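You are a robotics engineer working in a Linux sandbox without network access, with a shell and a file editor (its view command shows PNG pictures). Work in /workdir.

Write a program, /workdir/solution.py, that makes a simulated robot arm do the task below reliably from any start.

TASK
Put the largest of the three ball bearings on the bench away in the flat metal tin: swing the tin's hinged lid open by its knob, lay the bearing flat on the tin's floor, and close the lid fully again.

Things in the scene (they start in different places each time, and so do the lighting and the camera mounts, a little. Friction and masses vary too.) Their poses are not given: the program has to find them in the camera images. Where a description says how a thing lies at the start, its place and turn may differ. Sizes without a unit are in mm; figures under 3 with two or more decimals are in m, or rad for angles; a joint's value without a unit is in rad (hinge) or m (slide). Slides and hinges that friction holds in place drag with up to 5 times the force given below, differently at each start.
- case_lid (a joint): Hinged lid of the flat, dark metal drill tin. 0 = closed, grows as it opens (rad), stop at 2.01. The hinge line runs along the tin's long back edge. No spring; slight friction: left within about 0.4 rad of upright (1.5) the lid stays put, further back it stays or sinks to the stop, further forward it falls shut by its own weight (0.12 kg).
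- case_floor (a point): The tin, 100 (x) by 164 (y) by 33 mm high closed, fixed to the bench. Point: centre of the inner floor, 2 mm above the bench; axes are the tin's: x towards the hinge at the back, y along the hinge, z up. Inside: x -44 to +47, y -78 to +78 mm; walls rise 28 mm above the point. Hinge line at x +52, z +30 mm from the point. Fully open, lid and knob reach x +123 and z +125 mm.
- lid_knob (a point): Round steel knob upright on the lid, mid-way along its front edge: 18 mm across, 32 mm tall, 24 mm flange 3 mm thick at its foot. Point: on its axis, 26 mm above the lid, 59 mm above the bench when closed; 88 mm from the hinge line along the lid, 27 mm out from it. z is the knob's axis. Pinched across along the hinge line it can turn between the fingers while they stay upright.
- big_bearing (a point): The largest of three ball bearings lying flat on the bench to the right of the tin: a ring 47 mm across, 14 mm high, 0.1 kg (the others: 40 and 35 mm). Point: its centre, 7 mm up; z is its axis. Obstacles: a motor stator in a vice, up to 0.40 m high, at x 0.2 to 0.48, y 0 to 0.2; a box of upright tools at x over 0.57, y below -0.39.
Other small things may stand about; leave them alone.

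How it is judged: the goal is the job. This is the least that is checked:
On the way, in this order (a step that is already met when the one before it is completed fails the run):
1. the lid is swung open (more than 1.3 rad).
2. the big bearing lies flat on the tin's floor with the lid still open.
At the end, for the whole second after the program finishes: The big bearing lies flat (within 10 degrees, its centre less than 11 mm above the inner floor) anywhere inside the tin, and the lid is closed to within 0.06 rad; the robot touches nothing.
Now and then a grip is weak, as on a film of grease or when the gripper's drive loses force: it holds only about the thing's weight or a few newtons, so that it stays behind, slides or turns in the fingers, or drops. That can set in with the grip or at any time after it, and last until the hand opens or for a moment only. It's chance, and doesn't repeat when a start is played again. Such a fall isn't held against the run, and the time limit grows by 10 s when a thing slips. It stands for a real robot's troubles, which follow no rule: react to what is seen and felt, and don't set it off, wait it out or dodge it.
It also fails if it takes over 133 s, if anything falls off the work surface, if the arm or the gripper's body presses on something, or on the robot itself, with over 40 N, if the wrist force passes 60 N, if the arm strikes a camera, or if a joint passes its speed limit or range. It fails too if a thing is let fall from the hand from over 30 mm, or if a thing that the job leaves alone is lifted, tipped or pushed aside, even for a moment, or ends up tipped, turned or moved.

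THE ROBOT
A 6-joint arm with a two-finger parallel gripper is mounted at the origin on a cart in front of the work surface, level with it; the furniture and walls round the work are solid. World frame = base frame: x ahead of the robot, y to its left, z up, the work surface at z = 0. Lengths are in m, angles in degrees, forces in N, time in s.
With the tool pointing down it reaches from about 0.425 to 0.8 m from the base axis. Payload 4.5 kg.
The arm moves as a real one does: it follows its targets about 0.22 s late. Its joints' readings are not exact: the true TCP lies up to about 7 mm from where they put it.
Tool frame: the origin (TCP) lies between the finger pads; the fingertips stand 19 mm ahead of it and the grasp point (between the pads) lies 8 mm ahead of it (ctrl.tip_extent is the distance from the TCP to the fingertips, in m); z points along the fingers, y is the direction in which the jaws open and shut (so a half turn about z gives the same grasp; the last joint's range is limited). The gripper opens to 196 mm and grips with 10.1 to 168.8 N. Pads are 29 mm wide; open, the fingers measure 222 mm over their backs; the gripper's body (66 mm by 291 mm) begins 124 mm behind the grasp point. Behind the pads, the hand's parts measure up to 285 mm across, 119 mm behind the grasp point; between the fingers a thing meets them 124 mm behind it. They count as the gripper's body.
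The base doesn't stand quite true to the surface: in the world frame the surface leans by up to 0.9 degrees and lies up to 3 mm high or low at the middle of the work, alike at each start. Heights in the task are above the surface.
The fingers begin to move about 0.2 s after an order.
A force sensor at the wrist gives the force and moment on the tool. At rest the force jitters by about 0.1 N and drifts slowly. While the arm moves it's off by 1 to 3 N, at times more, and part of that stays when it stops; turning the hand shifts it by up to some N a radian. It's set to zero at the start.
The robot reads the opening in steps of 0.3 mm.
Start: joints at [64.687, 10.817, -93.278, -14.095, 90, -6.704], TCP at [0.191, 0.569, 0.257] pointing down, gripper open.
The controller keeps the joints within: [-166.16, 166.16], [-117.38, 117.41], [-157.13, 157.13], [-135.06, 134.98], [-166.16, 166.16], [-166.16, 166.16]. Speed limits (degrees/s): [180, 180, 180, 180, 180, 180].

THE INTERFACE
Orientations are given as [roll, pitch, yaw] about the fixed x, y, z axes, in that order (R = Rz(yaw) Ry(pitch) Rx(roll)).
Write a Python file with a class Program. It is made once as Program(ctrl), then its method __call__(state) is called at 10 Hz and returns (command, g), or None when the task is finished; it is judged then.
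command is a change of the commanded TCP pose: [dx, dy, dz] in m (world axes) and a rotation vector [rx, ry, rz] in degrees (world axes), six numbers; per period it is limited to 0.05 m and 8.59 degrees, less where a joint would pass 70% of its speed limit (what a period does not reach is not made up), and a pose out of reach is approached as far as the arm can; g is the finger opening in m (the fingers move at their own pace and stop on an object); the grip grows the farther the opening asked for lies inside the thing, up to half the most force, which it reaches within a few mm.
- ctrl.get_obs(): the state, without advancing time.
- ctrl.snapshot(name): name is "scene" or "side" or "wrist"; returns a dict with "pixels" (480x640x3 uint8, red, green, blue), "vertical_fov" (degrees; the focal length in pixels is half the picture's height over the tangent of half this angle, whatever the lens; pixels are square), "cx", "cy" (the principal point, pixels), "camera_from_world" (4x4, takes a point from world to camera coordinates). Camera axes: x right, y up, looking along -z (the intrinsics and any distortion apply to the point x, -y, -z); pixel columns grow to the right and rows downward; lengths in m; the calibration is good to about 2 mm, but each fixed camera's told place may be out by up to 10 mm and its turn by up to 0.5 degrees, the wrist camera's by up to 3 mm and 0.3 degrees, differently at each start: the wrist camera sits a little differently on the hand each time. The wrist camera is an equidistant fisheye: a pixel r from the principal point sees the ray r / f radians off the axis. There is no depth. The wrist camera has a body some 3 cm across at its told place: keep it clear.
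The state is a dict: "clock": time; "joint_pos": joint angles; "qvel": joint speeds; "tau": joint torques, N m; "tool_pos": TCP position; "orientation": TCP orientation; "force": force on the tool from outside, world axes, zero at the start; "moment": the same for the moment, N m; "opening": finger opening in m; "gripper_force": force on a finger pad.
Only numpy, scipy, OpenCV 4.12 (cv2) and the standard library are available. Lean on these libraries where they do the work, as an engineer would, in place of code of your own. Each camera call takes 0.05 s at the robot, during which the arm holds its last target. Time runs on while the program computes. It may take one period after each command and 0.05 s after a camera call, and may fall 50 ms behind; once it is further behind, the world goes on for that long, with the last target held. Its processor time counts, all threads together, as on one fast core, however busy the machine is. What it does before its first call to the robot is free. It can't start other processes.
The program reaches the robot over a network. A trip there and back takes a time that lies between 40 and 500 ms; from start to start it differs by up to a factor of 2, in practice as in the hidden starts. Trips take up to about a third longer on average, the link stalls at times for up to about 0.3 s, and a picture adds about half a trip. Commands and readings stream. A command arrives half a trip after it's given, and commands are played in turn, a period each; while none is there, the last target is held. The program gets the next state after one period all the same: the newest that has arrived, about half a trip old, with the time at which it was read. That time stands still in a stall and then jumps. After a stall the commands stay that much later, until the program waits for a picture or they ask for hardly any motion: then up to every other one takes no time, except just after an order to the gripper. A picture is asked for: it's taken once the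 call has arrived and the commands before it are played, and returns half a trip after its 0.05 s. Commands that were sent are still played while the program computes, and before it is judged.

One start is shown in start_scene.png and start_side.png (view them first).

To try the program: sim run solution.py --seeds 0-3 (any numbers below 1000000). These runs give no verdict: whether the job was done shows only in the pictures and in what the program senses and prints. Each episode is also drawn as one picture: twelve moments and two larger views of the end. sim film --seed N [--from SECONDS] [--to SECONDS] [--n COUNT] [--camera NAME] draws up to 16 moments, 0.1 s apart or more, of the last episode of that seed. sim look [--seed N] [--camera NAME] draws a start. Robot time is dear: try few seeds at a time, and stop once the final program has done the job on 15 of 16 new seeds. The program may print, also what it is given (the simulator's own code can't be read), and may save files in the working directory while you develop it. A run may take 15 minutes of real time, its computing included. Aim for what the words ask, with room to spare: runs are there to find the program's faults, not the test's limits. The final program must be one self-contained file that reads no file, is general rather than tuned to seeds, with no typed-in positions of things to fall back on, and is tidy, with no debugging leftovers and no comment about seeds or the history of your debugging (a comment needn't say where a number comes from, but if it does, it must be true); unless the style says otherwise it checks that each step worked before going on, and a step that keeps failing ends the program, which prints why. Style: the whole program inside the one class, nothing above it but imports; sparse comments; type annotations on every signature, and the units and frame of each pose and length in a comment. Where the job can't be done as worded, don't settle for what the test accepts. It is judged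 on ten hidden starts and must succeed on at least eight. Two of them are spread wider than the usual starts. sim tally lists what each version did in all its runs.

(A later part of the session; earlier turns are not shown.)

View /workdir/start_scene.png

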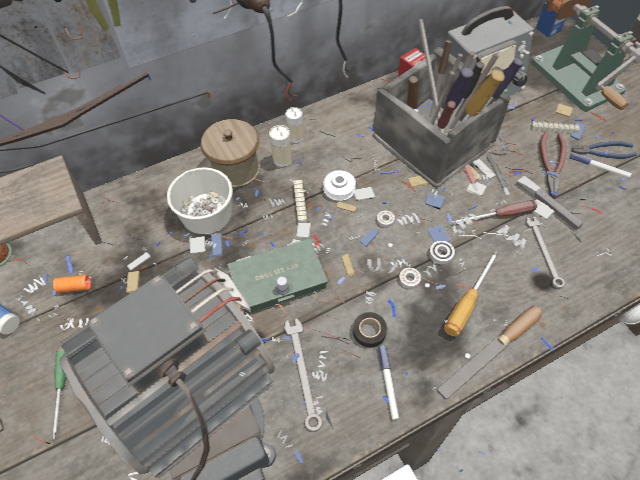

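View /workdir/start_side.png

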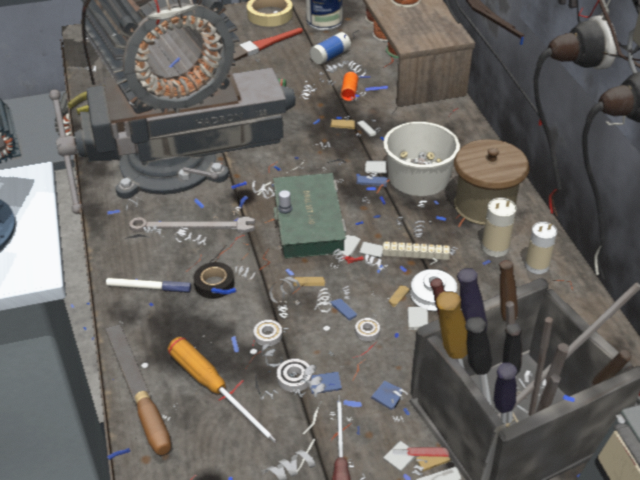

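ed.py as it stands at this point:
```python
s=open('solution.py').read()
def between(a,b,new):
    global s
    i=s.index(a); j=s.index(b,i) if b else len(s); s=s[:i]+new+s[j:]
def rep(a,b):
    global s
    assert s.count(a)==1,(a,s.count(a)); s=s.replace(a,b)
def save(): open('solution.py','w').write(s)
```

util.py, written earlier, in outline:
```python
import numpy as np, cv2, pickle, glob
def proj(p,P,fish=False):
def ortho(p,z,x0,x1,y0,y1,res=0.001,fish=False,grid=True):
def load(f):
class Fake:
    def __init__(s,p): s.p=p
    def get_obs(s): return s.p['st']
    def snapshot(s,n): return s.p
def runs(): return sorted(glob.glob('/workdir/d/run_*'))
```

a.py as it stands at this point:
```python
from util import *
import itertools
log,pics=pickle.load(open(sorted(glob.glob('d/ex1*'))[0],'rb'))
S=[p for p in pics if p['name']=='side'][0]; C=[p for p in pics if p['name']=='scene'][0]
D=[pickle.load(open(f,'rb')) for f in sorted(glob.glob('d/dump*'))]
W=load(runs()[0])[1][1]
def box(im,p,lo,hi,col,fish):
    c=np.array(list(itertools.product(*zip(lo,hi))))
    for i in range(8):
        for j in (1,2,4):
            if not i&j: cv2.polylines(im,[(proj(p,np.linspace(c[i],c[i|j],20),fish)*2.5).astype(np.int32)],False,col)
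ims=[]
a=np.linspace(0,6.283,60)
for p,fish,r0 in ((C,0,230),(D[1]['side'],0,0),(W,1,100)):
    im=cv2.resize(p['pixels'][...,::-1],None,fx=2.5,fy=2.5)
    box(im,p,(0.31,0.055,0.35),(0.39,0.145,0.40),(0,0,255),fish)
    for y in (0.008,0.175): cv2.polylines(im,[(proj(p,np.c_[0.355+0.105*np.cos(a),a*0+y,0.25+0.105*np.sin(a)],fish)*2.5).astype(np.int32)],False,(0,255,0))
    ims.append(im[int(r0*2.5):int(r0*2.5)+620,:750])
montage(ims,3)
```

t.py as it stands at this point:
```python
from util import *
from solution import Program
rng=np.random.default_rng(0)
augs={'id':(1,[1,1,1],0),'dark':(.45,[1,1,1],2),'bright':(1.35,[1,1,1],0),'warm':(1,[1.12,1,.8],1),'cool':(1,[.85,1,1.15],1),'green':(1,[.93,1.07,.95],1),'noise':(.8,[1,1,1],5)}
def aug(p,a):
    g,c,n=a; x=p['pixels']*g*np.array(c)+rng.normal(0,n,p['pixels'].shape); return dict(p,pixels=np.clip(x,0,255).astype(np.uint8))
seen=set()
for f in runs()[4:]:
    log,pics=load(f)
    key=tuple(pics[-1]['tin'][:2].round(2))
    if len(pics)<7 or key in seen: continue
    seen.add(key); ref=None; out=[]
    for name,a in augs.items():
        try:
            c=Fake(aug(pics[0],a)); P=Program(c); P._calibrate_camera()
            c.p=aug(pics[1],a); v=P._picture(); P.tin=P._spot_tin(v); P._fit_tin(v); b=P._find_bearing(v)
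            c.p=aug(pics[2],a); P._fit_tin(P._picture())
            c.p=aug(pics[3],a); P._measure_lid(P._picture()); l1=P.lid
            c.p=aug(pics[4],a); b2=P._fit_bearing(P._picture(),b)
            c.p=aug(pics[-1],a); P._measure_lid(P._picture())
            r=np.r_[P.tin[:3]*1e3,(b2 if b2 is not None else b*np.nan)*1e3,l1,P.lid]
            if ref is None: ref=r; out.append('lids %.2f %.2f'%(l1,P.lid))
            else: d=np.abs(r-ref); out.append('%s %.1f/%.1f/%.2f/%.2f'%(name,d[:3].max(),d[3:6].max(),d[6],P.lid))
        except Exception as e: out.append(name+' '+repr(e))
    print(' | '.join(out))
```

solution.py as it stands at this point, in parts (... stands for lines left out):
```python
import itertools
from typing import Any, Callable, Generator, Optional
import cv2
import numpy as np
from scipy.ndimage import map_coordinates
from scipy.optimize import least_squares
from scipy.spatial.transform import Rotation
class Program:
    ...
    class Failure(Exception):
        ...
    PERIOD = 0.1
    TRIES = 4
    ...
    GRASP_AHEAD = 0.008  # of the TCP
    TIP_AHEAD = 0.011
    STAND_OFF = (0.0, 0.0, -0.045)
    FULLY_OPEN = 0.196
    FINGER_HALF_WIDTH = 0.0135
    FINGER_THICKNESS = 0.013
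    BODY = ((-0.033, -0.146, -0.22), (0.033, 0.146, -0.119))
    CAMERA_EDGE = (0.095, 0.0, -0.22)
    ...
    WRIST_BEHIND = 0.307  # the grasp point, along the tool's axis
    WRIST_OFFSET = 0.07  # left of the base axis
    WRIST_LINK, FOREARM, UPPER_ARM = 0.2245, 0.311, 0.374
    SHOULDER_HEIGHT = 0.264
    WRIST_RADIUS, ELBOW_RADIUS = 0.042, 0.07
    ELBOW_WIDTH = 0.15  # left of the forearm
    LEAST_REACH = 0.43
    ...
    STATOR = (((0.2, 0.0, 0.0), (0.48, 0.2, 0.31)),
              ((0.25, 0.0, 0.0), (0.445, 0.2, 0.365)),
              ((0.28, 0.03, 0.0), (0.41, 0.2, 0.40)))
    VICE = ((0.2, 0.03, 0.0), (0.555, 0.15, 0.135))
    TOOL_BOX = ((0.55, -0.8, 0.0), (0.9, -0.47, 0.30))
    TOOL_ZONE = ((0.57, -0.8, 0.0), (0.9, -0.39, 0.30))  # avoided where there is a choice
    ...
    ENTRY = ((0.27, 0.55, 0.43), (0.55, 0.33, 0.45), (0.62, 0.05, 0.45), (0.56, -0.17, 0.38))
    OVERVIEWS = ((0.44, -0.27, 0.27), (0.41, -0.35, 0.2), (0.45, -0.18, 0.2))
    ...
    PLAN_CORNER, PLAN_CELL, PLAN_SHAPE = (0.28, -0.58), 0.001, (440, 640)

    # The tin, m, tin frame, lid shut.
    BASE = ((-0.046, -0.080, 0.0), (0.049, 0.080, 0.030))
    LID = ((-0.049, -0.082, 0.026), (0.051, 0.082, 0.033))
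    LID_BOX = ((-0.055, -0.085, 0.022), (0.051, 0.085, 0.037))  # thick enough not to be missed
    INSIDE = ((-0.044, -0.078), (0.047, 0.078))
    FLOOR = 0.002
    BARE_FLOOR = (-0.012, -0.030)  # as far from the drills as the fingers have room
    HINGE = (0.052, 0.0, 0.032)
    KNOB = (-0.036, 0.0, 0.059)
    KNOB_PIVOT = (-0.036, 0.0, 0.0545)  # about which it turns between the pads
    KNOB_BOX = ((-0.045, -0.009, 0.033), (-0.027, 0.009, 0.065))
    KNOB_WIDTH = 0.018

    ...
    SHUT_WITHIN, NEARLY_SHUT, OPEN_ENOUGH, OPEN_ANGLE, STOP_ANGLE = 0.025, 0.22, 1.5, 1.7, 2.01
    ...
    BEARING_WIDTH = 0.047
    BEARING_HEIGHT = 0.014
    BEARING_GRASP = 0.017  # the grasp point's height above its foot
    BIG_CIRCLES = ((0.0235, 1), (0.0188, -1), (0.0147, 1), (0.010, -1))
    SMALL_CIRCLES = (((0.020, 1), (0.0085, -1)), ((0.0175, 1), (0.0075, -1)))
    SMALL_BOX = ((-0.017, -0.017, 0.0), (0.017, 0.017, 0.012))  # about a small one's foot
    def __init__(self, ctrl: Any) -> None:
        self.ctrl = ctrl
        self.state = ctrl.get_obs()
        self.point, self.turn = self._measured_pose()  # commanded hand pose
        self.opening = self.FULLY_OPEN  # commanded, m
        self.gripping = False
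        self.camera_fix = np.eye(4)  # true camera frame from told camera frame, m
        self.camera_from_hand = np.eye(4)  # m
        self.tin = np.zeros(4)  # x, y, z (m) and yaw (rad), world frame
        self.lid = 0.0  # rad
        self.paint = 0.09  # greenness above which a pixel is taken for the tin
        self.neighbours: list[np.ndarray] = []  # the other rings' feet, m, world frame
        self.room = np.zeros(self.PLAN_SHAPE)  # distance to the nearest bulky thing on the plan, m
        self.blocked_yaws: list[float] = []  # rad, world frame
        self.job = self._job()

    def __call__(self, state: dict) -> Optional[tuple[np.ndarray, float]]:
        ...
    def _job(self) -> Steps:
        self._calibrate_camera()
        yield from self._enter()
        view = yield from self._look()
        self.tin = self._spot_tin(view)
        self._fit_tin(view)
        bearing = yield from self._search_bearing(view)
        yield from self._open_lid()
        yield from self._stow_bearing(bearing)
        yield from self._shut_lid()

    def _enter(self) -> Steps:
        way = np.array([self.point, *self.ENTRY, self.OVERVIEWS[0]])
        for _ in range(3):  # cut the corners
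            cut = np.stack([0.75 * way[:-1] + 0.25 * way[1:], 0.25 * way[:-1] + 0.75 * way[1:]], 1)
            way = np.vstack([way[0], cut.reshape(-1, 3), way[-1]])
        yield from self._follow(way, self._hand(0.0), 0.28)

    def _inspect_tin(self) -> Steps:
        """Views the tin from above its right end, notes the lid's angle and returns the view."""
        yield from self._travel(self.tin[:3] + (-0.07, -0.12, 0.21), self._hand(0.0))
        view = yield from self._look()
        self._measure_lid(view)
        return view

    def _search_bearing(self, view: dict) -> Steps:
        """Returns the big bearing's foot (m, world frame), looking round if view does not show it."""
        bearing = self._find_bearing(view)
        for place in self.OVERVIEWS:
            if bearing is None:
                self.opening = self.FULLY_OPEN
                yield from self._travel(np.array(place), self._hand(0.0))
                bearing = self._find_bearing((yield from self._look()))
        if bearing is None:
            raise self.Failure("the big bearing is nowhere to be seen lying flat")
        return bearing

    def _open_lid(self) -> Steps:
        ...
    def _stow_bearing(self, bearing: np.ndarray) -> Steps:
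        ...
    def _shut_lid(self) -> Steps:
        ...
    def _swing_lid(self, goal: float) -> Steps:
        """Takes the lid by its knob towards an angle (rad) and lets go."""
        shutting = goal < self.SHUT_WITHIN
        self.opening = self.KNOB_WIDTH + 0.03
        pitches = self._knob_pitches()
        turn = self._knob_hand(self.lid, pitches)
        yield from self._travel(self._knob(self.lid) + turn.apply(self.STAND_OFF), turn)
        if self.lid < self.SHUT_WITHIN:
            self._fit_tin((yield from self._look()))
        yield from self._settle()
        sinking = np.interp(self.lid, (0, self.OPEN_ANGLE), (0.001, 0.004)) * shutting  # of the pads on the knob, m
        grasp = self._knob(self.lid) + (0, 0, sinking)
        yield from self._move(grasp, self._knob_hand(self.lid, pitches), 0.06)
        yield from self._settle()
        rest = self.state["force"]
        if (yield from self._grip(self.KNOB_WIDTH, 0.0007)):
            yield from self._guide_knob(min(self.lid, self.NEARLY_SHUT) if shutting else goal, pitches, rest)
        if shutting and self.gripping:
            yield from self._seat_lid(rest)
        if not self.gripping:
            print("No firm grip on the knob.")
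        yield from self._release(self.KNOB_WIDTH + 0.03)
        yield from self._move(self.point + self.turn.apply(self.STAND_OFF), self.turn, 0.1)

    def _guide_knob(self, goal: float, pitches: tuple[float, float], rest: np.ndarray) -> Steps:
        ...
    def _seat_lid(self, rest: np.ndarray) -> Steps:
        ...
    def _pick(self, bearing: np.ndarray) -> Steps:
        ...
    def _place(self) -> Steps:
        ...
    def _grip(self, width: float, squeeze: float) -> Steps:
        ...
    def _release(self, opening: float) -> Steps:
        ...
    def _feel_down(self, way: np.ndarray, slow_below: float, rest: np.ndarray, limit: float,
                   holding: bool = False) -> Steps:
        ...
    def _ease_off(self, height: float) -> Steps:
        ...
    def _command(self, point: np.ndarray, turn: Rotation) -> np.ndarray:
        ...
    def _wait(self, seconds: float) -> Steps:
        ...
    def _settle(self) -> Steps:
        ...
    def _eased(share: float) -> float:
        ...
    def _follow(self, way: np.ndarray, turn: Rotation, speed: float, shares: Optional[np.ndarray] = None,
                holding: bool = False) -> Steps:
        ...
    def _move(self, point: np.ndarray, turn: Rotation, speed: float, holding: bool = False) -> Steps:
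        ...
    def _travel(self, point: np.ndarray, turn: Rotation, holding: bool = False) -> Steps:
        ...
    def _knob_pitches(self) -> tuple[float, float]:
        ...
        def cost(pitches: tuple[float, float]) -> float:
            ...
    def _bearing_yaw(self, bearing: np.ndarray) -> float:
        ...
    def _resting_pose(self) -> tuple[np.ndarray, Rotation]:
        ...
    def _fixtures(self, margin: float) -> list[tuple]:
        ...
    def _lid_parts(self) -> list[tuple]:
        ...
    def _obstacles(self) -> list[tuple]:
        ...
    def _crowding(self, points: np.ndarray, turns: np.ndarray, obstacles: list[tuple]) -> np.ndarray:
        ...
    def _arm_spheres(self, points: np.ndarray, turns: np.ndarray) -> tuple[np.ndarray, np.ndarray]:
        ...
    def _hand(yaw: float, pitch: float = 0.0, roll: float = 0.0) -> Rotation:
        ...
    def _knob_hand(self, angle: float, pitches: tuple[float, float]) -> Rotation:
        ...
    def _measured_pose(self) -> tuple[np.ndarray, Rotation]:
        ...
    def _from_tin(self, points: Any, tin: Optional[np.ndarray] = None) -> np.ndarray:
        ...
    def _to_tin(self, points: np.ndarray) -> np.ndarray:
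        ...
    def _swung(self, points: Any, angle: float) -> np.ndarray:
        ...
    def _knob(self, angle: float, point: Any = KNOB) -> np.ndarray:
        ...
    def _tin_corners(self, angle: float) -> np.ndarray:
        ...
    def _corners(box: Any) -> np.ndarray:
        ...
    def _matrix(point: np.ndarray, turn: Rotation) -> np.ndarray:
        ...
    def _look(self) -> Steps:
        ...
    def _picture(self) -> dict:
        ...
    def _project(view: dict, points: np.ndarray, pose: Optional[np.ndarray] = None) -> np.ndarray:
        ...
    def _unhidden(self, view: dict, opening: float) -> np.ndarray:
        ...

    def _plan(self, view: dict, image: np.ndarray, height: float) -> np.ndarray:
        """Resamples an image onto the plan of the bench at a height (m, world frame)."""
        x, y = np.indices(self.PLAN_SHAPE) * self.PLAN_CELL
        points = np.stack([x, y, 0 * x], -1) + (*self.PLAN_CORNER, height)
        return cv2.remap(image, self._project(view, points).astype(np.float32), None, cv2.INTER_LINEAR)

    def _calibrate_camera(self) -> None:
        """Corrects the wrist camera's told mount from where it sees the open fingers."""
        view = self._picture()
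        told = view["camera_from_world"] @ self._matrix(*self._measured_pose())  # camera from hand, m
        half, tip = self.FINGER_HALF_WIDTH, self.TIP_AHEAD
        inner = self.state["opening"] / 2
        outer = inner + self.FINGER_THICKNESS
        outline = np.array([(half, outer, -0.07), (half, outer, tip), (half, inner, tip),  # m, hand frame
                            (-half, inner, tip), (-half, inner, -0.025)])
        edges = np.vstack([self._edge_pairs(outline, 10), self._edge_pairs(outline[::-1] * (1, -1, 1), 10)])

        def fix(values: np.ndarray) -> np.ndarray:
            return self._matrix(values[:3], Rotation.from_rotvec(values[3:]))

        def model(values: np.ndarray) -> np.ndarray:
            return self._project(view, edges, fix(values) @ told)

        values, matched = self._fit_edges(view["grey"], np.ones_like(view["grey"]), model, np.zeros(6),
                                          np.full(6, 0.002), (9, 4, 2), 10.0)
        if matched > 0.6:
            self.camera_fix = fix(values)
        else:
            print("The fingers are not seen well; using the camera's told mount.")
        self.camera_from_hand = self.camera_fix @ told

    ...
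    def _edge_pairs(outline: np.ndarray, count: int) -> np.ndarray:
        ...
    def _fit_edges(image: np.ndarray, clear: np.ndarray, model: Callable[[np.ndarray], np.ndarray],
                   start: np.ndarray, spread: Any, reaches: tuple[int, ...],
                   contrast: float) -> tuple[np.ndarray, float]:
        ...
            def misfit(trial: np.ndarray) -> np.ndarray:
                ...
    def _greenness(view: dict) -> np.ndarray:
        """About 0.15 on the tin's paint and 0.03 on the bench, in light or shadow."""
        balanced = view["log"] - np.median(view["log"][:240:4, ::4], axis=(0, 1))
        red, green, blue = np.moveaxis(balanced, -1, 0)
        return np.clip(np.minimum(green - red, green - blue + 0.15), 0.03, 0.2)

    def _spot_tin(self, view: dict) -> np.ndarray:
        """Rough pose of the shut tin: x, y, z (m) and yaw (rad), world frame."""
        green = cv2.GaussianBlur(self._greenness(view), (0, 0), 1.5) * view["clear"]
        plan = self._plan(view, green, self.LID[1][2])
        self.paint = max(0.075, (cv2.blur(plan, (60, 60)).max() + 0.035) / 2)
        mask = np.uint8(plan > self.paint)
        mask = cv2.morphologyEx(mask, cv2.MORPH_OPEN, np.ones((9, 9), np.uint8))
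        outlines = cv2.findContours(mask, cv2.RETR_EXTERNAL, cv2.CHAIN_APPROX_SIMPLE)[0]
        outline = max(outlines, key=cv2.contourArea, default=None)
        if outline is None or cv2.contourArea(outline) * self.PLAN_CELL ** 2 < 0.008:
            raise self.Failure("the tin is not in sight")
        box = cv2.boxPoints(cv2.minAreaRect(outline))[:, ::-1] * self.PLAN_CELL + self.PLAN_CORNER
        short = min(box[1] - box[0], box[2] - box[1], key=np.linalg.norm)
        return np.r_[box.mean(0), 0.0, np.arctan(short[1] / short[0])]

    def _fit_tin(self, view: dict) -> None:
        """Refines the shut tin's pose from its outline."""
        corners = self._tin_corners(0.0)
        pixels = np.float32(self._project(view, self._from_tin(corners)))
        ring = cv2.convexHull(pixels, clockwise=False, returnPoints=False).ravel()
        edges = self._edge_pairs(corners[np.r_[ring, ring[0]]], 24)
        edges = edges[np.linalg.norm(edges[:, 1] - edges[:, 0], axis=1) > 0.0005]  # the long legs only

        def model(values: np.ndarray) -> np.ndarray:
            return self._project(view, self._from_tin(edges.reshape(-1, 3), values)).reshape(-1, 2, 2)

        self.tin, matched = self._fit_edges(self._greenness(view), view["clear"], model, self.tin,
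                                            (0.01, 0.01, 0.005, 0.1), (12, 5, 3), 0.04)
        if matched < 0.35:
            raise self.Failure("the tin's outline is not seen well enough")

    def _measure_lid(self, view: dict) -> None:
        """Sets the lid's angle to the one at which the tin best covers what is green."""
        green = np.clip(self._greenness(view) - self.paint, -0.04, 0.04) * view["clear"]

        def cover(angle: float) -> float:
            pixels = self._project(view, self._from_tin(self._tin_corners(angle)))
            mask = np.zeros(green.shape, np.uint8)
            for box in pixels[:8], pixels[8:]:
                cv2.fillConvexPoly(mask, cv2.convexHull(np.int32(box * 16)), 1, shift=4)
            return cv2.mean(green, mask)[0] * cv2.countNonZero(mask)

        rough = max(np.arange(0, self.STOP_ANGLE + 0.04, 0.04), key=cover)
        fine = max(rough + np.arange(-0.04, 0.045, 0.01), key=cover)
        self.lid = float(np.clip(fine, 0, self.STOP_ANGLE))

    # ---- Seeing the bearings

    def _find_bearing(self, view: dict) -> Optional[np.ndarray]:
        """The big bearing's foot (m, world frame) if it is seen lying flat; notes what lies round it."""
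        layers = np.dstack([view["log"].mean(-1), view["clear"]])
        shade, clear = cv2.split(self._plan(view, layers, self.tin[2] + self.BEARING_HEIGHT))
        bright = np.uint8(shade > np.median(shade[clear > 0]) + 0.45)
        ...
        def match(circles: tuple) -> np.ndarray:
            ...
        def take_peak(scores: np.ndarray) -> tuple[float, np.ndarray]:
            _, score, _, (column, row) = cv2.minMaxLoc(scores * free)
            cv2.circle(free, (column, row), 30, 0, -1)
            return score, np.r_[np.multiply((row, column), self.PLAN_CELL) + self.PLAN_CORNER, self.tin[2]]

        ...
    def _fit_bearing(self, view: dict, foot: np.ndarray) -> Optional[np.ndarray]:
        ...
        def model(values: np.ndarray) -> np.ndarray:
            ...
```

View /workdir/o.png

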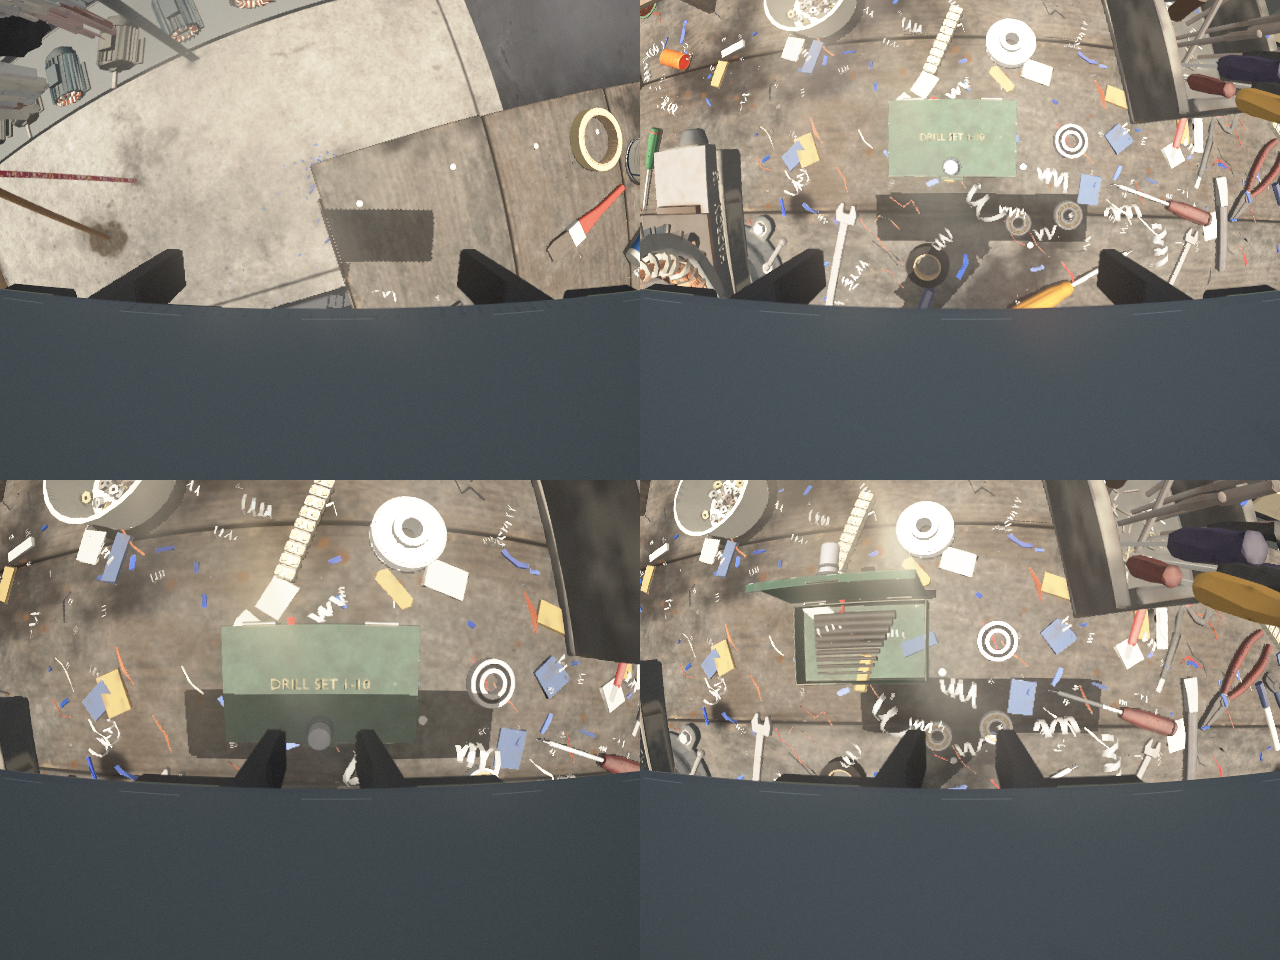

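```bash
cd /workdir; cp solution.py old.py; cat > e11.py <<'E'
from ed import *
import ed
between("    def _inspect_tin(","    def _search_bearing(",'''    def _inspect_tin(self) -> Steps:
        """Views the tin from above its right end, notes the lid's angle and returns the view.

        If the lid is not seen where the hand left it, a second view is weighed in.
        """
        expected, views = self.lid, []
        for offset in (-0.07, -0.12, 0.21), (-0.085, -0.21, 0.17):  # m, world axes
            yield from self._travel(self.tin[:3] + offset, self._hand(0.0))
            views.append((yield from self._look()))
            self._measure_lid(views)
            if abs(self.lid - expected) < 0.15:
                break
        return views[0]

''')
between("    def _measure_lid(","    # ---- Seeing the bearings",'''    def _measure_lid(self, views: list[dict]) -> None:
        """Sets the lid's angle to the one at which the tin best covers what is green."""
        greens = [self._greenness(view) for view in views]

        def best_angle(angles: np.ndarray, neutral: float, floor_counts_against: bool) -> float:
            scores = np.zeros(len(angles))
            for view, green in zip(views, greens):
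                on_lid = np.clip(green - neutral, -0.04, 0.04) * view["clear"]
                on_base = on_lid if floor_counts_against else np.maximum(on_lid, 0)
                for index, angle in enumerate(angles):
                    pixels = self._project(view, self._from_tin(self._tin_corners(angle)))
                    mask = np.zeros(green.shape, np.uint8)
                    for label, box in (1, pixels[:8]), (2, pixels[8:]):
                        cv2.fillConvexPoly(mask, cv2.convexHull(np.int32(box * 16)), label, shift=4)
                    scores[index] += on_base[mask == 1].sum() + on_lid[mask == 2].sum()
            return angles[np.argmax(scores)]

        # Glare greys the lid's dark inside, so the rough search asks for less green.
        rough = best_angle(np.arange(0, self.STOP_ANGLE + 0.04, 0.04), self.paint - 0.03, False)
        fine = best_angle(rough + np.arange(-0.08, 0.085, 0.01), self.paint - 0.01, True)
        self.lid = float(np.clip(fine, 0, self.STOP_ANGLE))

''')
rep('''        self.tin, matched = self._fit_edges(self._greenness(view), view["clear"], model, self.tin,
                                            (0.01, 0.01, 0.005, 0.1), (12, 5, 3), 0.04)
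        if matched < 0.35:
            raise self.Failure("the tin's outline is not seen well enough")
''','''        tin, matched = self._fit_edges(self._greenness(view), view["clear"], model, self.tin,
                                       (0.01, 0.01, 0.005, 0.1), (12, 5, 3), 0.04)
        if matched < 0.35 or np.abs(tin - self.tin)[:3].max() > 0.022:
            raise self.Failure("the shut tin's outline is not seen well enough")
        self.tin = tin
''')
save()
E
python3 e11.py; cat > t5.py <<'E'
from util import *
from solution import Program
from old import Program as Old
import time
rng=np.random.default_rng(0)
def smudge(p,c,a=1):
    y,x=np.mgrid[:480,:640]; w=a*np.exp(-((x-c[0])**2+(y-c[1])**2)/2/55**2)[...,None]
    return dict(p,pixels=np.clip(p['pixels']*(1-.35*w)+w*.5*np.array([230,212,185]),0,255).astype(np.uint8))
seen=set(); E=[];EO=[];T=[];B=[];t=0
for f in runs()[4:]:
    log,pics=load(f)
    if len(pics)<4: continue
    c=Fake(pics[0]); P=Program(c); P._calibrate_camera(); O=Old(c)
    key=tuple(pics[-1]['tin'][:2].round(2))
    for p in pics[3:]:
        if not (0.17<p['st']['tool_pos'][2]<0.225): continue
        c.p=p; P.tin=O.tin=p['tin']; v=P._picture(); O._measure_lid(v); t0=time.time(); P._measure_lid([v]); t=time.time()-t0; ref=P.lid
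        k2=key+(round(ref*3),)
        if k2 in seen: continue
        seen.add(k2); o0=O.lid; e=[];eo=[]
        for i in range(5):
            c.p=smudge(p,P._project(v,P._from_tin(rng.uniform((-.05,-.08,0),(.07,.08,.12))))); w=P._picture(); P._measure_lid([w]); O._measure_lid(w); e.append(P.lid); eo.append(O.lid)
        print('old %.2f new %.2f'%(o0,ref),np.round(e,2),np.round(eo,2))
    if key in seen or len(pics)<7: continue
    seen.add(key); ref=None; out=[]
    for i in range(5):
        try:
            P.neighbours=[]; j=rng.normal(0,25,2); a=float(i>0)
            c.p=pics[1]; v=P._picture(); tin=pics[-1]['tin']; at=P._project(v,tin[:3])+j
            c.p=smudge(pics[1],at,a); v=P._picture(); P.tin=P._spot_tin(v); P._fit_tin(v)
            b0=P._find_bearing(v) if ref is None else b0
            c.p=smudge(pics[1],P._project(v,b0),a); b=P._find_bearing(P._picture())
            c.p=smudge(pics[2],(320,200)+j*2,a); P._fit_tin(P._picture())
            c.p=smudge(pics[4],(320,250)+j,a); b=P._fit_bearing(P._picture(),b) if pics[4]['st']['tool_pos'][2]<.07 else b
            r=np.r_[P.tin,b]*1e3
            if ref is None: ref=r
            else: out.append('%.1f/%.0f/%.1f'%(abs(r-ref)[:3].max(),abs(r-ref)[3],abs(r-ref)[4:].max()))
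        except Exception as e: out.append(repr(e))
    print('   pose',out)
print(t)
E
python3 t5.py
```

```text
old 1.73 new 1.73 [1.73 1.73 1.73 1.72 1.73] [1.73 1.73 1.73 1.72 1.73]
old 0.11 new 0.11 [1.51 1.51 1.51 0.11 0.11] [0. 0. 0. 0. 0.]
   pose ['0.3/0/0.3', '0.3/2/0.3', '0.4/0/0.2', '0.1/1/0.3']
old 1.74 new 1.74 [1.74 1.74 1.74 1.74 1.74] [1.74 1.74 1.74 1.74 1.74]
old 0.10 new 0.10 [0.1 0.1 0.1 0.1 0.1] [0.08 0.1  0.1  0.08 0.1 ]
   pose ['0.3/1/0.2', '0.3/2/0.1', '0.3/1/0.2', '0.1/0/0.1']
old 1.74 new 1.75 [1.74 1.74 1.74 1.74 1.74] [1.74 1.74 1.74 1.74 1.74]
old 0.00 new 0.00 [1.44 1.44 0.   1.44 1.44] [0. 0. 0. 0. 0.]
   pose ['0.4/0/0.1', "Failure('the tin is not in sight')", '0.3/3/0.1', '0.1/1/0.1']
old 1.73 new 1.73 [1.73 1.73 1.73 1.73 1.73] [1.72 1.73 1.73 1.73 1.73]
old 0.00 new 0.00 [0.  0.  1.5 1.5 0. ] [0. 0. 0. 0. 0.]
   pose ['0.4/0/0.1', '0.3/0/0.1', '0.2/2/0.1', '0.4/0/0.0']
old 0.00 new 1.44 [1.44 1.44 1.44 0.   1.44] [0. 0. 0. 0. 0.]
old 1.72 new 1.72 [1.72 1.72 1.72 1.72 1.72] [1.72 1.72 1.72 1.72 1.72]
old 0.00 new 0.00 [0. 0. 0. 0. 0.] [0. 0. 0. 0. 0.]
   pose ['0.2/0/0.0', '0.1/1/0.0', '0.0/0/0.1', '0.1/0/0.0']
old 1.72 new 1.73 [1.72 1.72 1.72 1.72 1.72] [1.72 1.72 1.72 1.72 1.72]
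old 0.00 new 0.00 [1.49 0.   0.   1.49 0.  ] [0. 0. 0. 0. 0.]
   pose ['0.0/0/0.1', "Failure('the tin is not in sight')", "Failure('the tin is not in sight')", "Failure('the tin is not in sight')"]
old 1.71 new 1.71 [1.71 1.71 1.71 1.71 1.71] [0.   0.   1.71 1.71 0.  ]
old 1.71 new 1.71 [1.7 1.7 1.7 1.7 1.7] [1.7 1.7 1.7 1.7 1.7]
old 0.00 new 0.00 [1.44 1.44 1.44 1.44 0.  ] [0. 0. 0. 0. 0.]
   pose ['0.2/1/0.3', '0.1/1/0.0', "Failure('the tin is not in sight')", "Failure('the tin is not in sight')"]
old 1.70 new 1.70 [1.7  1.69 1.7  1.7  1.7 ] [1.69 1.69 1.69 1.7  1.7 ]
old 0.00 new 0.00 [1.49 0.   0.   0.   0.  ] [0. 0. 0. 0. 0.]
   pose ['0.1/0/0.0', '0.5/0/0.1', '1.8/1/0.0', '0.2/0/0.0']
old 0.00 new 1.44 [0.   0.   1.43 1.43 1.43] [0. 0. 0. 0. 0.]
old 0.00 new 1.41 [1.41 1.4  1.4  1.41 1.4 ] [0. 0. 0. 0. 0.]
   pose ['0.4/0/0.1', "Failure('the tin is not in sight')", "Failure('the tin is not in sight')", "Failure('the tin is not in sight')"]
old 1.70 new 1.71 [1.7  1.7  1.71 1.7  1.7 ] [1.7 1.7 1.7 1.7 1.7]
old 0.00 new 0.02 [0.   1.44 1.44 1.44 1.44] [0. 0. 0. 0. 0.]
   pose ['0.2/1/0.1', '0.1/1/0.0', '0.4/1/0.1', '0.1/1/0.1']
old 1.70 new 1.71 [1.7 1.7 1.7 1.7 1.7] [1.7 1.7 1.7 1.7 1.7]
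old 0.00 new 0.00 [0.   1.45 0.   0.   0.  ] [0. 0. 0. 0. 0.]
   pose ['0.2/1/0.1', '0.0/1/0.1', '0.2/1/0.1', '0.1/1/0.1']
old 0.30 new 0.31 [0.28 0.28 0.28 0.28 0.28] [0.52 0.28 0.28 0.28 0.  ]
old 1.37 new 1.37 [1.37 1.37 1.37 1.37 1.37] [1.37 1.37 1.37 1.37 1.37]
old 0.45 new 0.45 [0.45 0.46 0.45 0.46 0.46] [0.45 0.46 0.46 0.46 0.46]
old 0.91 new 0.91 [0.91 0.91 0.91 0.91 0.91] [1.49 0.91 0.9  0.91 0.91]
old 1.68 new 1.68 [1.68 1.68 1.68 1.68 1.68] [1.68 1.68 1.68 1.68 1.68]
old 0.00 new 0.00 [0.   1.48 0.   1.48 1.48] [0. 0. 0. 0. 0.]
   pose ['0.3/0/0.7', "Failure('the tin is not in sight')", '0.4/1/0.7', '0.4/1/0.8']
old 1.70 new 1.70 [1.7 1.7 1.7 1.7 1.7] [1.7 1.7 1.7 1.7 1.7]
old 0.00 new 0.00 [0.   1.48 1.48 0.   1.48] [0. 0. 0. 0. 0.]
   pose ['0.3/2/0.1', "Failure('the tin is not in sight')", "Failure('the tin is not in sight')", '0.0/3/0.0']
old 0.00 new 1.70 [1.7  1.7  1.7  1.45 1.7 ] [0. 0. 0. 0. 0.]
0.034020423889160156
```

```bash
cd /workdir; cat > e12.py <<'E'
from ed import *
import ed
between("    def _measure_lid(","    # ---- Seeing the bearings",'''    def _measure_lid(self, views: list[dict]) -> None:
        """Sets the lid's angle to the one at which the tin's paint best covers what is green."""
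        greens = [self._greenness(view) for view in views]

        def best_angle(angles: np.ndarray, neutral: float) -> float:
            scores = np.zeros(len(angles))
            for view, green in zip(views, greens):
                evidence = np.clip(green - neutral, -0.04, 0.04) * view["clear"]
                drills = self._project(view, self._from_tin(self._corners(self.DRILLS)))
                for index, angle in enumerate(angles):
                    pixels = self._project(view, self._from_tin(self._tin_corners(angle)))
                    mask = np.zeros(green.shape, np.uint8)
                    for painted, box in (1, pixels[:8]), (0, drills), (1, pixels[8:]):
                        cv2.fillConvexPoly(mask, cv2.convexHull(np.int32(box * 16)), painted, shift=4)
                    scores[index] += cv2.mean(evidence, mask)[0] * cv2.countNonZero(mask)
            return angles[np.argmax(scores)]

        # Glare greys the paint where it is dark, so the rough search asks for less green.
        rough = best_angle(np.arange(0, self.STOP_ANGLE + 0.04, 0.04), 0.06)
        fine = best_angle(rough + np.arange(-0.06, 0.065, 0.01), 0.085)
        self.lid = float(np.clip(fine, 0, self.STOP_ANGLE))

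''')
rep("    BARE_FLOOR =","    DRILLS = ((-0.005, -0.02, 0.004), (0.038, 0.058, 0.008))  # where they hide the floor\n    BARE_FLOOR =")
rep("        self.paint = 0.09  # greenness above which a pixel is taken for the tin\n","")
between('        green = cv2.GaussianBlur(self._greenness(view)',"    def _fit_tin(",'''        green = np.minimum(self._greenness(view), 0.12) * view["clear"]
        plan = self._plan(view, green, self.LID[1][2])
        x, y = np.mgrid[-100:101, -100:101] * self.PLAN_CELL
        half_x, half_y, _ = np.diff(self.LID, axis=0)[0] / 2
        best, tin = 0.0, None
        for yaw in np.arange(-0.7, 0.71, 0.05):
            cos, sin = np.cos(yaw), np.sin(yaw)
            top = np.float32((np.abs(cos * x + sin * y) < half_x) & (np.abs(cos * y - sin * x) < half_y))
            scores = cv2.filter2D(plan, -1, top / top.sum(), borderType=cv2.BORDER_CONSTANT)
            _, score, _, (column, row) = cv2.minMaxLoc(scores)
            if score > best:
                best, tin = score, np.r_[self._plan_place(row, column), 0.0, yaw]
        if best < 0.07:
            raise self.Failure("the tin is not in sight")
        return tin

''')
rep("np.r_[np.multiply((row, column), self.PLAN_CELL) + self.PLAN_CORNER, self.tin[2]]","np.r_[self._plan_place(row, column), self.tin[2]]")
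rep("    def _calibrate_camera(",'''    def _plan_place(self, row: int, column: int) -> np.ndarray:
        """x and y of a cell of the plan; m, world frame."""
        return np.multiply((row, column), self.PLAN_CELL) + self.PLAN_CORNER

    def _calibrate_camera(''')
save()
E
python3 e12.py; python3 - <<'E'
s=open('t5.py').read()
i=s.index("    return dict(p,pixels"); j=s.index("seen=set()")
s=s[:i]+"""    L=(p['pixels']/255.)**2.2; veil=cv2.blur(L,(121,121))*.5+.5*(np.array([200,186,165])/255.)**2.2; w=w*.55
    return dict(p,pixels=np.uint8(255*(L*(1-w)+w*veil)**(1/2.2)))
"""+s[j:]
s=s.replace("print(t)","t0=time.time(); P._spot_tin(v); print(t,time.time()-t0)").replace("if ref is None: ref=r","if ref is None: ref=r; out.append(str((P.tin-tin).round(4)))")
open('t5.py','w').write(s)
E
python3 t5.py
```

```text
old 1.73 new 1.73 [1.73 1.73 1.73 1.72 1.73] [1.73 1.73 1.72 0.   1.73]
old 0.11 new 0.11 [0.1  0.11 0.11 0.11 0.11] [0. 0. 0. 0. 0.]
   pose ['[ 0.0001 -0.      0.0001 -0.0001]', '0.3/0/0.1', '0.4/1/0.1', '0.5/1/0.2', '0.2/1/0.2']
old 1.74 new 1.74 [1.74 1.74 1.74 1.74 1.74] [0.   1.74 1.74 0.   1.74]
old 0.10 new 0.10 [0.1 0.1 0.1 0.1 0.1] [0.1  0.1  0.1  0.08 0.1 ]
   pose ['[-0.0001 -0.     -0.0001 -0.0002]', '0.5/7/0.1', '3.0/2/0.1', '0.1/0/0.1', '0.2/0/0.1']
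old 1.74 new 1.74 [1.74 1.74 1.74 1.74 1.74] [1.74 1.74 1.74 1.74 0.  ]
old 0.00 new 0.00 [0. 0. 0. 0. 0.] [0. 0. 0. 0. 0.]
   pose ['[ 0.      0.     -0.      0.0001]', '0.3/0/0.1', '0.1/4/0.1', '0.2/3/0.1', '0.1/1/0.1']
old 1.73 new 1.73 [1.72 1.73 1.73 1.73 1.73] [0.   1.73 1.73 1.73 1.73]
old 0.00 new 0.00 [0. 0. 0. 0. 0.] [0. 0. 0. 0. 0.]
   pose ['[ 0.     -0.      0.      0.0002]', '1.3/2/0.0', '0.2/0/0.1', '0.1/0/0.0', '1.5/0/0.0']
old 1.72 new 1.72 [1.72 1.72 1.72 1.72 1.72] [1.72 1.72 0.   1.72 1.72]
old 0.00 new 0.00 [0. 0. 0. 0. 0.] [0. 0. 0. 0. 0.]
   pose ['[ 0.  0.  0. -0.]', '0.1/0/0.1', '0.1/0/0.2', '0.1/1/0.1', '0.1/1/0.2']
old 1.72 new 1.72 [1.72 1.72 1.72 1.72 1.72] [1.72 1.72 1.72 1.72 1.72]
old 0.00 new 0.00 [0. 0. 0. 0. 0.] [0. 0. 0. 0. 0.]
   pose ['[ 0.      0.      0.     -0.0001]', '0.1/0/0.1', '0.1/1/0.2', '0.3/1/0.1', '0.2/1/0.0']
old 1.71 new 1.71 [1.71 1.71 1.71 1.71 1.71] [0.   0.   1.71 1.71 0.  ]
old 1.71 new 1.71 [1.7  1.69 1.7  1.7  1.71] [1.7 0.  1.7 1.7 1.7]
old 0.00 new 0.00 [0. 0. 0. 0. 0.] [0. 0. 0. 0. 0.]
   pose ['[0.     0.     0.     0.0001]', '0.1/1/0.0', '0.3/5/0.2', '0.1/0/0.1', '0.0/3/0.1']
old 1.70 new 1.70 [1.69 1.69 1.69 1.7  1.7 ] [0.  0.  0.  1.7 1.7]
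old 0.00 new 0.00 [0. 0. 0. 0. 0.] [0. 0. 0. 0. 0.]
   pose ['[-0.     -0.     -0.0001 -0.0001]', '3.0/3/0.0', '0.6/7/0.0', '0.4/5/0.0', '0.3/3/0.1']
old 0.00 new 0.00 [0.  0.  1.4 0.  0. ] [0. 0. 0. 0. 0.]
   pose ['[ 0.      0.      0.     -0.0001]', '0.0/0/0.2', '7.1/2/0.2', '4.1/4/0.1', '0.1/0/0.2']
old 1.70 new 1.71 [1.7 1.7 1.7 1.7 1.7] [1.7 0.  1.7 1.7 0. ]
old 0.00 new 0.02 [0. 0. 0. 0. 0.] [0. 0. 0. 0. 0.]
   pose ['[ 0.  0.  0. -0.]', '0.2/1/0.1', '0.1/1/0.0', '0.3/0/0.0', '0.3/1/0.0']
old 1.70 new 1.71 [1.7 1.7 1.7 1.7 1.7] [1.7 1.7 1.7 0.  0. ]
old 0.00 new 0.00 [0. 0. 0. 0. 0.] [0. 0. 0. 0. 0.]
   pose ['[ 0. -0.  0.  0.]', '0.0/0/0.1', '0.0/0/0.0', '0.0/0/0.0', '0.0/0/0.0']
old 1.34 new 1.34 [1.34 1.34 1.34 1.34 1.34] [1.34 1.34 1.34 1.34 1.34]
old 0.30 new 0.30 [0.28 0.31 0.28 0.28 0.31] [0.   0.28 0.28 0.28 0.31]
old 1.37 new 1.37 [1.37 1.37 1.37 1.37 1.37] [1.37 1.37 1.37 1.37 1.37]
old 0.45 new 0.45 [0.46 0.46 0.46 0.45 0.46] [0.46 0.46 0.46 0.45 0.46]
old 0.91 new 0.91 [0.91 0.92 0.91 0.91 0.91] [0.91 1.49 0.91 0.91 0.91]
old 1.68 new 1.68 [1.68 1.68 1.68 1.68 1.68] [1.68 1.68 1.68 1.68 1.68]
old 0.00 new 0.00 [0. 0. 0. 0. 0.] [0. 0. 0. 0. 0.]
   pose ['[ 0.     -0.      0.0001  0.0002]', '3.4/3/0.0', '0.2/2/0.0', 'Failure("the shut tin\'s outline is not seen well enough")', 'Failure("the shut tin\'s outline is not seen well enough")']
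old 1.70 new 1.70 [1.7 1.7 1.7 1.7 1.7] [0.  0.  1.7 1.7 0. ]
old 0.00 new 0.00 [0. 0. 0. 0. 0.] [0. 0. 0. 0. 0.]
   pose ['[ 0. -0.  0. -0.]', '0.0/4/0.1', '0.1/1/0.0', '0.1/2/0.0', '0.2/4/0.0']
old 0.00 new 1.70 [1.45 1.45 1.45 1.7  1.45] [0. 0. 0. 0. 0.]
Traceback (most recent call last):
  File "/workdir/t5.py", line 41, in <module>
    t0=time.time(); P._spot_tin(v); print(t,time.time()-t0)
                    ~~~~~~~~~~~^^^
  File "/workdir/solution.py", line 716, in _spot_tin
    raise self.Failure("the tin is not in sight")
solution.Program.Failure: the tin is not in sight
```

```bash
cd /workdir; cat > e13.py <<'E'
from ed import *
import ed
rep("green - blue + 0.15), 0.03, 0.2)","green - blue + 0.15), 0.015, 0.2)")
rep("About 0.15 on the tin's paint and 0.03 on the bench","About 0.15 on the tin's paint and 0.02 on the bench")
rep("(12, 5, 3), 0.04)","(12, 5, 3), 0.025)")
rep("0.065, 0.01), 0.085)","0.065, 0.01), 0.09)")
rep('''        if matched < 0.35 or np.abs(tin - self.tin)[:3].max() > 0.022:
            raise self.Failure("the shut tin's outline is not seen well enough")
        self.tin = tin
''','''        if matched < 0.55 or np.abs(tin - self.tin)[:3].max() > 0.022:
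            return False
        self.tin = tin
        return True
''')
rep('''    def _fit_tin(self, view: dict) -> None:
        """Refines the shut tin's pose from its outline."""''','''    def _fit_tin(self, view: dict) -> bool:
        """Refines the shut tin's pose from its outline; returns whether that was seen well."""''')
rep('''        self._fit_tin(view)
        bearing''','''        yield from self._refine_tin(view)
        bearing''')
rep("            self._fit_tin((yield from self._look()))\n","            yield from self._refine_tin((yield from self._look()))\n")
rep("    def _inspect_tin(",'''    def _refine_tin(self, view: dict) -> Steps:
        """Fits the shut tin to a view from here, or failing that to one from a little aside."""
        if self._fit_tin(view):
            return
        here = self.point
        for aside in (0.0, -0.07, 0.02), (-0.01, -0.12, 0.06):  # m, world axes
            yield from self._travel(here + aside, self.turn)
            if self._fit_tin((yield from self._look())):
                yield from self._travel(here, self.turn)
                return
        raise self.Failure("the shut tin's outline is not seen well enough")

    def _inspect_tin(''')
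save()
E
python3 e13.py; sed -i "s/P._fit_tin(v)$/f1=P._fit_tin(v)/; s/; P._fit_tin(P._picture())/; f2=P._fit_tin(P._picture())/; s/out.append('%.1f/out.append(('' if f1 else 'A')+('' if f2 else 'B')+'%.1f/; s/^t0=time.*//; s/for i in range(5):\$/for i in range(8):/" t5.py; python3 t5.py | cut -c1-170; sed -i 's/P.tin=P._spot_tin(v); P._fit_tin(v)/P.tin=P._spot_tin(v); assert P._fit_tin(v)/; s/_measure_lid(P._picture())/_measure_lid([P._picture()])/g; s/; P._fit_tin(P._picture())/; assert P._fit_tin(P._picture())/' t.py; python3 t.py | cut -c1-210
```

```text
old 1.73 new 1.73 [1.73 1.73 1.72 1.72 1.73 1.73 1.73 1.73] [1.73 1.73 1.72 0.   1.73 1.73 1.73 1.73]
old 0.11 new 0.11 [0.11 0.11 0.11 0.11 0.06 0.11 0.11 0.11] [0.   0.   0.11 0.   0.   0.   0.11 0.11]
   pose ['[ 0.0002 -0.      0.0002 -0.0003]', '0.2/3/0.2', '0.3/0/0.1', '0.3/1/0.2', '0.3/1/0.1', '0.4/1/0.2', '0.4/0/0.2', '0.6/0/0.2']
old 1.74 new 1.74 [1.74 1.74 1.74 1.74 1.74 1.74 1.74 1.74] [1.74 0.   1.74 0.   1.74 1.74 1.74 1.74]
old 0.10 new 0.10 [0.08 0.1  0.1  0.1  0.1  0.1  0.08 0.1 ] [0.05 0.1  0.1  0.1  0.1  0.1  0.08 0.1 ]
   pose ['[ 0.     -0.      0.0001 -0.0004]', '0.3/0/0.0', '0.3/3/0.1', '0.1/0/0.1', '0.1/0/0.1', '0.1/0/0.1', '0.3/1/0.1', '0.3/0/0.1']
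old 1.74 new 1.74 [1.74 1.74 1.74 1.74 1.74 1.74 1.74 1.74] [1.74 1.74 1.74 1.74 1.74 1.74 1.74 1.74]
old 0.00 new 0.00 [0. 0. 0. 0. 0. 0. 0. 0.] [0. 0. 0. 0. 0. 0. 0. 0.]
   pose ['[0.0001 0.     0.0001 0.0005]', '0.2/0/0.1', '0.2/1/0.0', '0.2/0/0.1', '0.1/2/0.1', '0.2/1/0.1', '0.2/0/0.1', '0.1/2/0.1']
old 1.73 new 1.73 [1.73 1.73 1.72 1.73 1.73 1.73 1.73 1.73] [1.73 1.73 0.   1.73 1.73 1.73 1.73 1.73]
old 0.00 new 0.00 [0. 0. 0. 0. 0. 0. 0. 0.] [0. 0. 0. 0. 0. 0. 0. 0.]
   pose ['[ 0.0001 -0.      0.0001  0.0004]', '0.1/0/0.0', '0.1/0/0.1', '0.1/0/0.1', '0.0/0/0.1', '0.3/1/0.0', '0.2/0/0.0', '0.1/0/0.1']
old 1.72 new 1.72 [1.72 1.72 1.72 1.72 1.72 1.72 1.72 1.72] [1.72 1.72 1.72 1.72 1.72 1.72 1.72 1.72]
old 0.00 new 0.00 [0. 0. 0. 0. 0. 0. 0. 0.] [0. 0. 0. 0. 0. 0. 0. 0.]
   pose ['[0.0001 0.     0.0002 0.0005]', '0.1/1/0.2', '0.2/1/0.0', '0.0/0/0.2', '0.0/0/0.2', '0.0/0/0.2', '0.0/0/0.2', '0.0/0/0.2']
old 1.72 new 1.72 [1.72 1.72 1.72 1.72 1.72 1.72 1.72 1.72] [1.72 1.72 1.72 1.72 1.72 1.72 1.72 1.72]
old 0.00 new 0.00 [0. 0. 0. 0. 0. 0. 0. 0.] [0. 0. 0. 0. 0. 0. 0. 0.]
   pose ['[ 0.      0.      0.0002 -0.0003]', '0.2/1/0.1', '0.2/1/0.2', '0.1/0/0.2', '0.1/1/0.2', '0.1/1/0.2', '0.2/1/0.1', '0.1/0/0.2']
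old 1.71 new 1.71 [1.71 1.71 1.71 1.71 1.71 1.71 1.71 1.71] [1.71 0.   1.71 1.71 0.   1.71 1.71 0.  ]
old 1.71 new 1.71 [1.62 1.7  1.62 1.7  1.7  1.69 1.7  1.62] [0.  1.7 0.  1.7 0.  0.  1.7 0. ]
old 0.00 new 0.00 [0. 0. 0. 0. 0. 0. 0. 0.] [0. 0. 0. 0. 0. 0. 0. 0.]
   pose ['[ 0.     -0.      0.0001  0.0013]', '0.1/0/0.1', '0.1/0/0.1', '0.0/0/0.2', '0.1/0/0.1', '0.1/0/0.1', '0.1/1/0.1', '0.0/0/0.1']
old 1.70 new 1.70 [1.7  1.7  1.7  1.7  1.69 1.69 1.69 1.7 ] [1.7 1.7 1.7 1.7 0.  0.  0.  1.7]
old 0.00 new 0.00 [0. 0. 0. 0. 0. 0. 0. 0.] [0. 0. 0. 0. 0. 0. 0. 0.]
   pose ['[ 0.0001 -0.      0.0001  0.    ]', '0.3/0/0.1', '0.3/5/0.0', '0.1/0/0.0', '3.0/3/0.0', '0.3/4/0.0', '0.3/1/0.1', '0.3/5/0.0']
old 0.00 new 0.00 [0.  1.4 0.  0.  0.  0.  1.4 0. ] [0. 0. 0. 0. 0. 0. 0. 0.]
   pose ['[ 0.0001 -0.      0.0002 -0.0002]', '0.2/1/0.2', '0.1/0/0.2', '0.4/2/0.1', '0.3/2/0.3', '0.2/0/0.2', '0.1/0/0.2', '0.1/0/0.1']
old 1.70 new 1.70 [1.7  1.44 1.7  1.7  1.44 1.7  1.7  1.7 ] [1.7 0.  1.7 1.7 0.  1.7 1.7 0. ]
old 0.00 new 0.00 [0. 0. 0. 0. 0. 0. 0. 0.] [0. 0. 0. 0. 0. 0. 0. 0.]
   pose ['[ 0.0001  0.      0.0002 -0.0006]', '0.2/1/0.0', '0.4/1/0.1', '0.1/0/0.0', '0.0/0/0.0', '0.0/0/0.0', '0.1/1/0.1', '0.1/0/0.1']
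old 1.70 new 1.70 [1.7 1.7 1.7 1.7 1.7 1.7 1.7 1.7] [0.  0.  0.  1.7 0.  1.7 1.7 1.7]
old 0.00 new 0.00 [0. 0. 0. 0. 0. 0. 0. 0.] [0. 0. 0. 0. 0. 0. 0. 0.]
   pose ['[ 0.0001 -0.      0.0002 -0.0006]', '0.0/0/0.0', '0.0/0/0.1', '0.1/0/0.0', '0.0/0/0.0', '0.1/0/0.0', '0.0/0/0.0', '0.1/0/0.1']
old 1.34 new 1.34 [1.34 1.34 1.34 1.34 1.34 1.34 1.34 1.34] [1.34 1.34 1.34 1.34 1.34 1.34 1.34 1.34]
old 0.30 new 0.30 [0.28 0.28 0.28 0.31 0.28 0.28 0.28 0.28] [0.28 0.28 0.28 0.31 0.28 0.28 0.28 0.28]
old 1.37 new 1.37 [1.38 1.37 1.37 1.37 1.37 1.37 1.37 1.37] [1.38 1.37 1.37 1.37 1.37 1.37 1.37 1.37]
old 0.45 new 0.45 [0.46 0.46 0.46 0.46 0.46 0.46 0.45 0.46] [0.46 0.46 0.46 0.46 0.46 0.46 0.45 0.46]
old 0.91 new 0.91 [0.91 0.91 0.91 0.91 0.92 0.91 0.91 0.92] [0.91 0.91 0.91 0.91 1.49 0.91 0.91 1.49]
old 1.68 new 1.68 [1.68 1.68 1.68 1.68 1.68 1.68 1.68 1.68] [1.68 1.68 1.68 0.   1.68 1.68 1.68 1.68]
old 0.00 new 0.00 [0. 0. 0. 0. 0. 0. 0. 0.] [0. 0. 0. 0. 0. 0. 0. 0.]
   pose ['[ 0.0001 -0.      0.0002  0.0004]', '0.0/0/0.0', '0.1/1/0.0', '0.3/1/0.0', 'A0.4/0/1.0', 'A0.2/1/1.0', 'A0.3/0/1.0', '0.2/1/0.0']
old 1.70 new 1.70 [1.7 1.7 1.7 1.7 1.7 1.7 1.7 1.7] [0.  0.  0.  1.7 1.7 1.7 0.  0. ]
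old 0.00 new 0.00 [0. 0. 0. 0. 0. 0. 0. 0.] [0. 0. 0. 0. 0. 0. 0. 0.]
   pose ['[ 0.0001 -0.      0.0003  0.0014]', '0.1/1/0.0', '0.1/0/0.1', '0.1/1/0.0', '0.1/0/0.1', '0.2/0/0.1', '0.1/0/0.0', '0.2/1/0.0']
old 0.00 new 1.70 [1.45 1.45 1.45 1.69 1.7  1.45 1.45 1.45] [0. 0. 0. 0. 0. 0. 0. 0.]
lids 1.73 0.00 | dark 0.3/0.2/0.00/0.00 | bright 0.1/1.0/0.00/0.00 | warm 0.1/0.2/0.00/0.00 | cool 0.0/0.1/0.00/0.00 | green 0.0/0.1/0.00/0.00 | noise 0.4/0.0/0.00/0.00
lids 1.74 0.00 | dark 0.2/0.1/0.00/0.00 | bright 0.0/0.3/0.00/0.00 | warm 0.0/0.1/0.00/0.00 | cool 0.0/0.1/0.00/0.00 | green 0.1/0.0/0.00/0.00 | noise 0.3/0.1/0.00/0.00
lids 1.74 0.00 | dark 0.2/0.1/0.00/0.00 | bright 0.1/0.0/0.00/0.00 | warm 0.0/0.0/0.00/0.00 | cool 0.1/0.0/0.00/0.00 | green 0.1/0.0/0.00/0.00 | noise 0.1/0.0/0.00/0.00
lids 1.73 0.00 | dark 0.1/0.0/0.01/0.00 | bright 0.0/0.0/0.00/0.00 | warm 0.2/0.0/0.01/0.00 | cool 0.1/0.0/0.00/0.00 | green 0.0/0.0/0.00/0.00 | noise 0.2/0.0/0.01/0.00
lids 1.72 0.00 | dark 0.4/0.0/0.00/0.00 | bright 0.0/0.2/0.00/0.00 | warm 0.1/0.1/0.00/0.00 | cool 0.1/0.1/0.00/0.00 | green 0.1/0.0/0.00/0.00 | noise 0.3/0.0/0.00/0.00
lids 1.72 0.00 | dark 0.4/0.0/0.01/0.00 | bright 0.0/0.3/0.00/0.00 | warm 0.1/0.0/0.00/0.00 | cool 0.0/0.1/0.00/0.00 | green 0.1/0.0/0.00/0.00 | noise 0.7/0.0/0.01/0.00
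lids 1.70 0.00 | dark 0.3/0.2/0.00/0.00 | bright 0.1/0.7/0.00/0.00 | warm 0.2/0.1/0.00/0.00 | cool 0.1/0.1/0.00/0.00 | green 0.0/0.0/0.00/0.00 | noise 0.3/0.0/0.00/0.00
lids 1.70 0.00 | dark 0.1/0.0/0.00/0.00 | bright 0.1/0.1/0.00/0.00 | warm 0.1/0.0/0.01/0.00 | cool 0.1/0.0/0.00/0.00 | green 0.1/0.0/0.00/0.00 | noise 0.2/0.0/0.01/0.00
lids 1.72 0.00 | dark 0.4/0.0/0.00/0.00 | bright 1.0/0.1/0.00/0.00 | warm 0.0/0.0/0.00/0.00 | cool 0.2/0.0/0.00/0.00 | green 0.1/0.0/0.00/0.00 | noise 0.3/0.1/0.00/0.00
lids 1.70 0.00 | dark 0.1/0.0/0.00/0.00 | bright 0.1/0.0/0.00/0.00 | warm 0.0/0.0/0.00/0.01 | cool 0.0/0.0/0.00/0.00 | green 0.1/0.0/0.00/0.00 | noise 0.2/0.0/0.01/0.00
lids 1.70 0.00 | dark 0.3/0.0/0.00/0.00 | bright 0.0/0.1/0.00/0.00 | warm 0.0/0.0/0.00/0.00 | cool 0.0/0.0/0.00/0.00 | green 0.1/0.0/0.00/0.00 | noise 0.3/0.0/0.00/0.00
lids 0.91 0.00 | dark 0.1/0.3/0.00/0.00 | bright 0.0/0.3/0.00/0.00 | warm 0.1/0.0/0.01/0.00 | cool 0.1/0.0/0.00/0.00 | green 0.2/0.0/0.01/0.00 | noise 0.1/0.0/0.01/0.00
lids 1.70 0.00 | dark 0.2/0.1/0.00/0.00 | bright 0.2/0.3/0.00/0.00 | warm 0.1/0.0/0.00/0.00 | cool 0.1/0.1/0.00/0.00 | green 0.0/0.0/0.00/0.00 | noise 0.4/0.0/0.00/0.00
```

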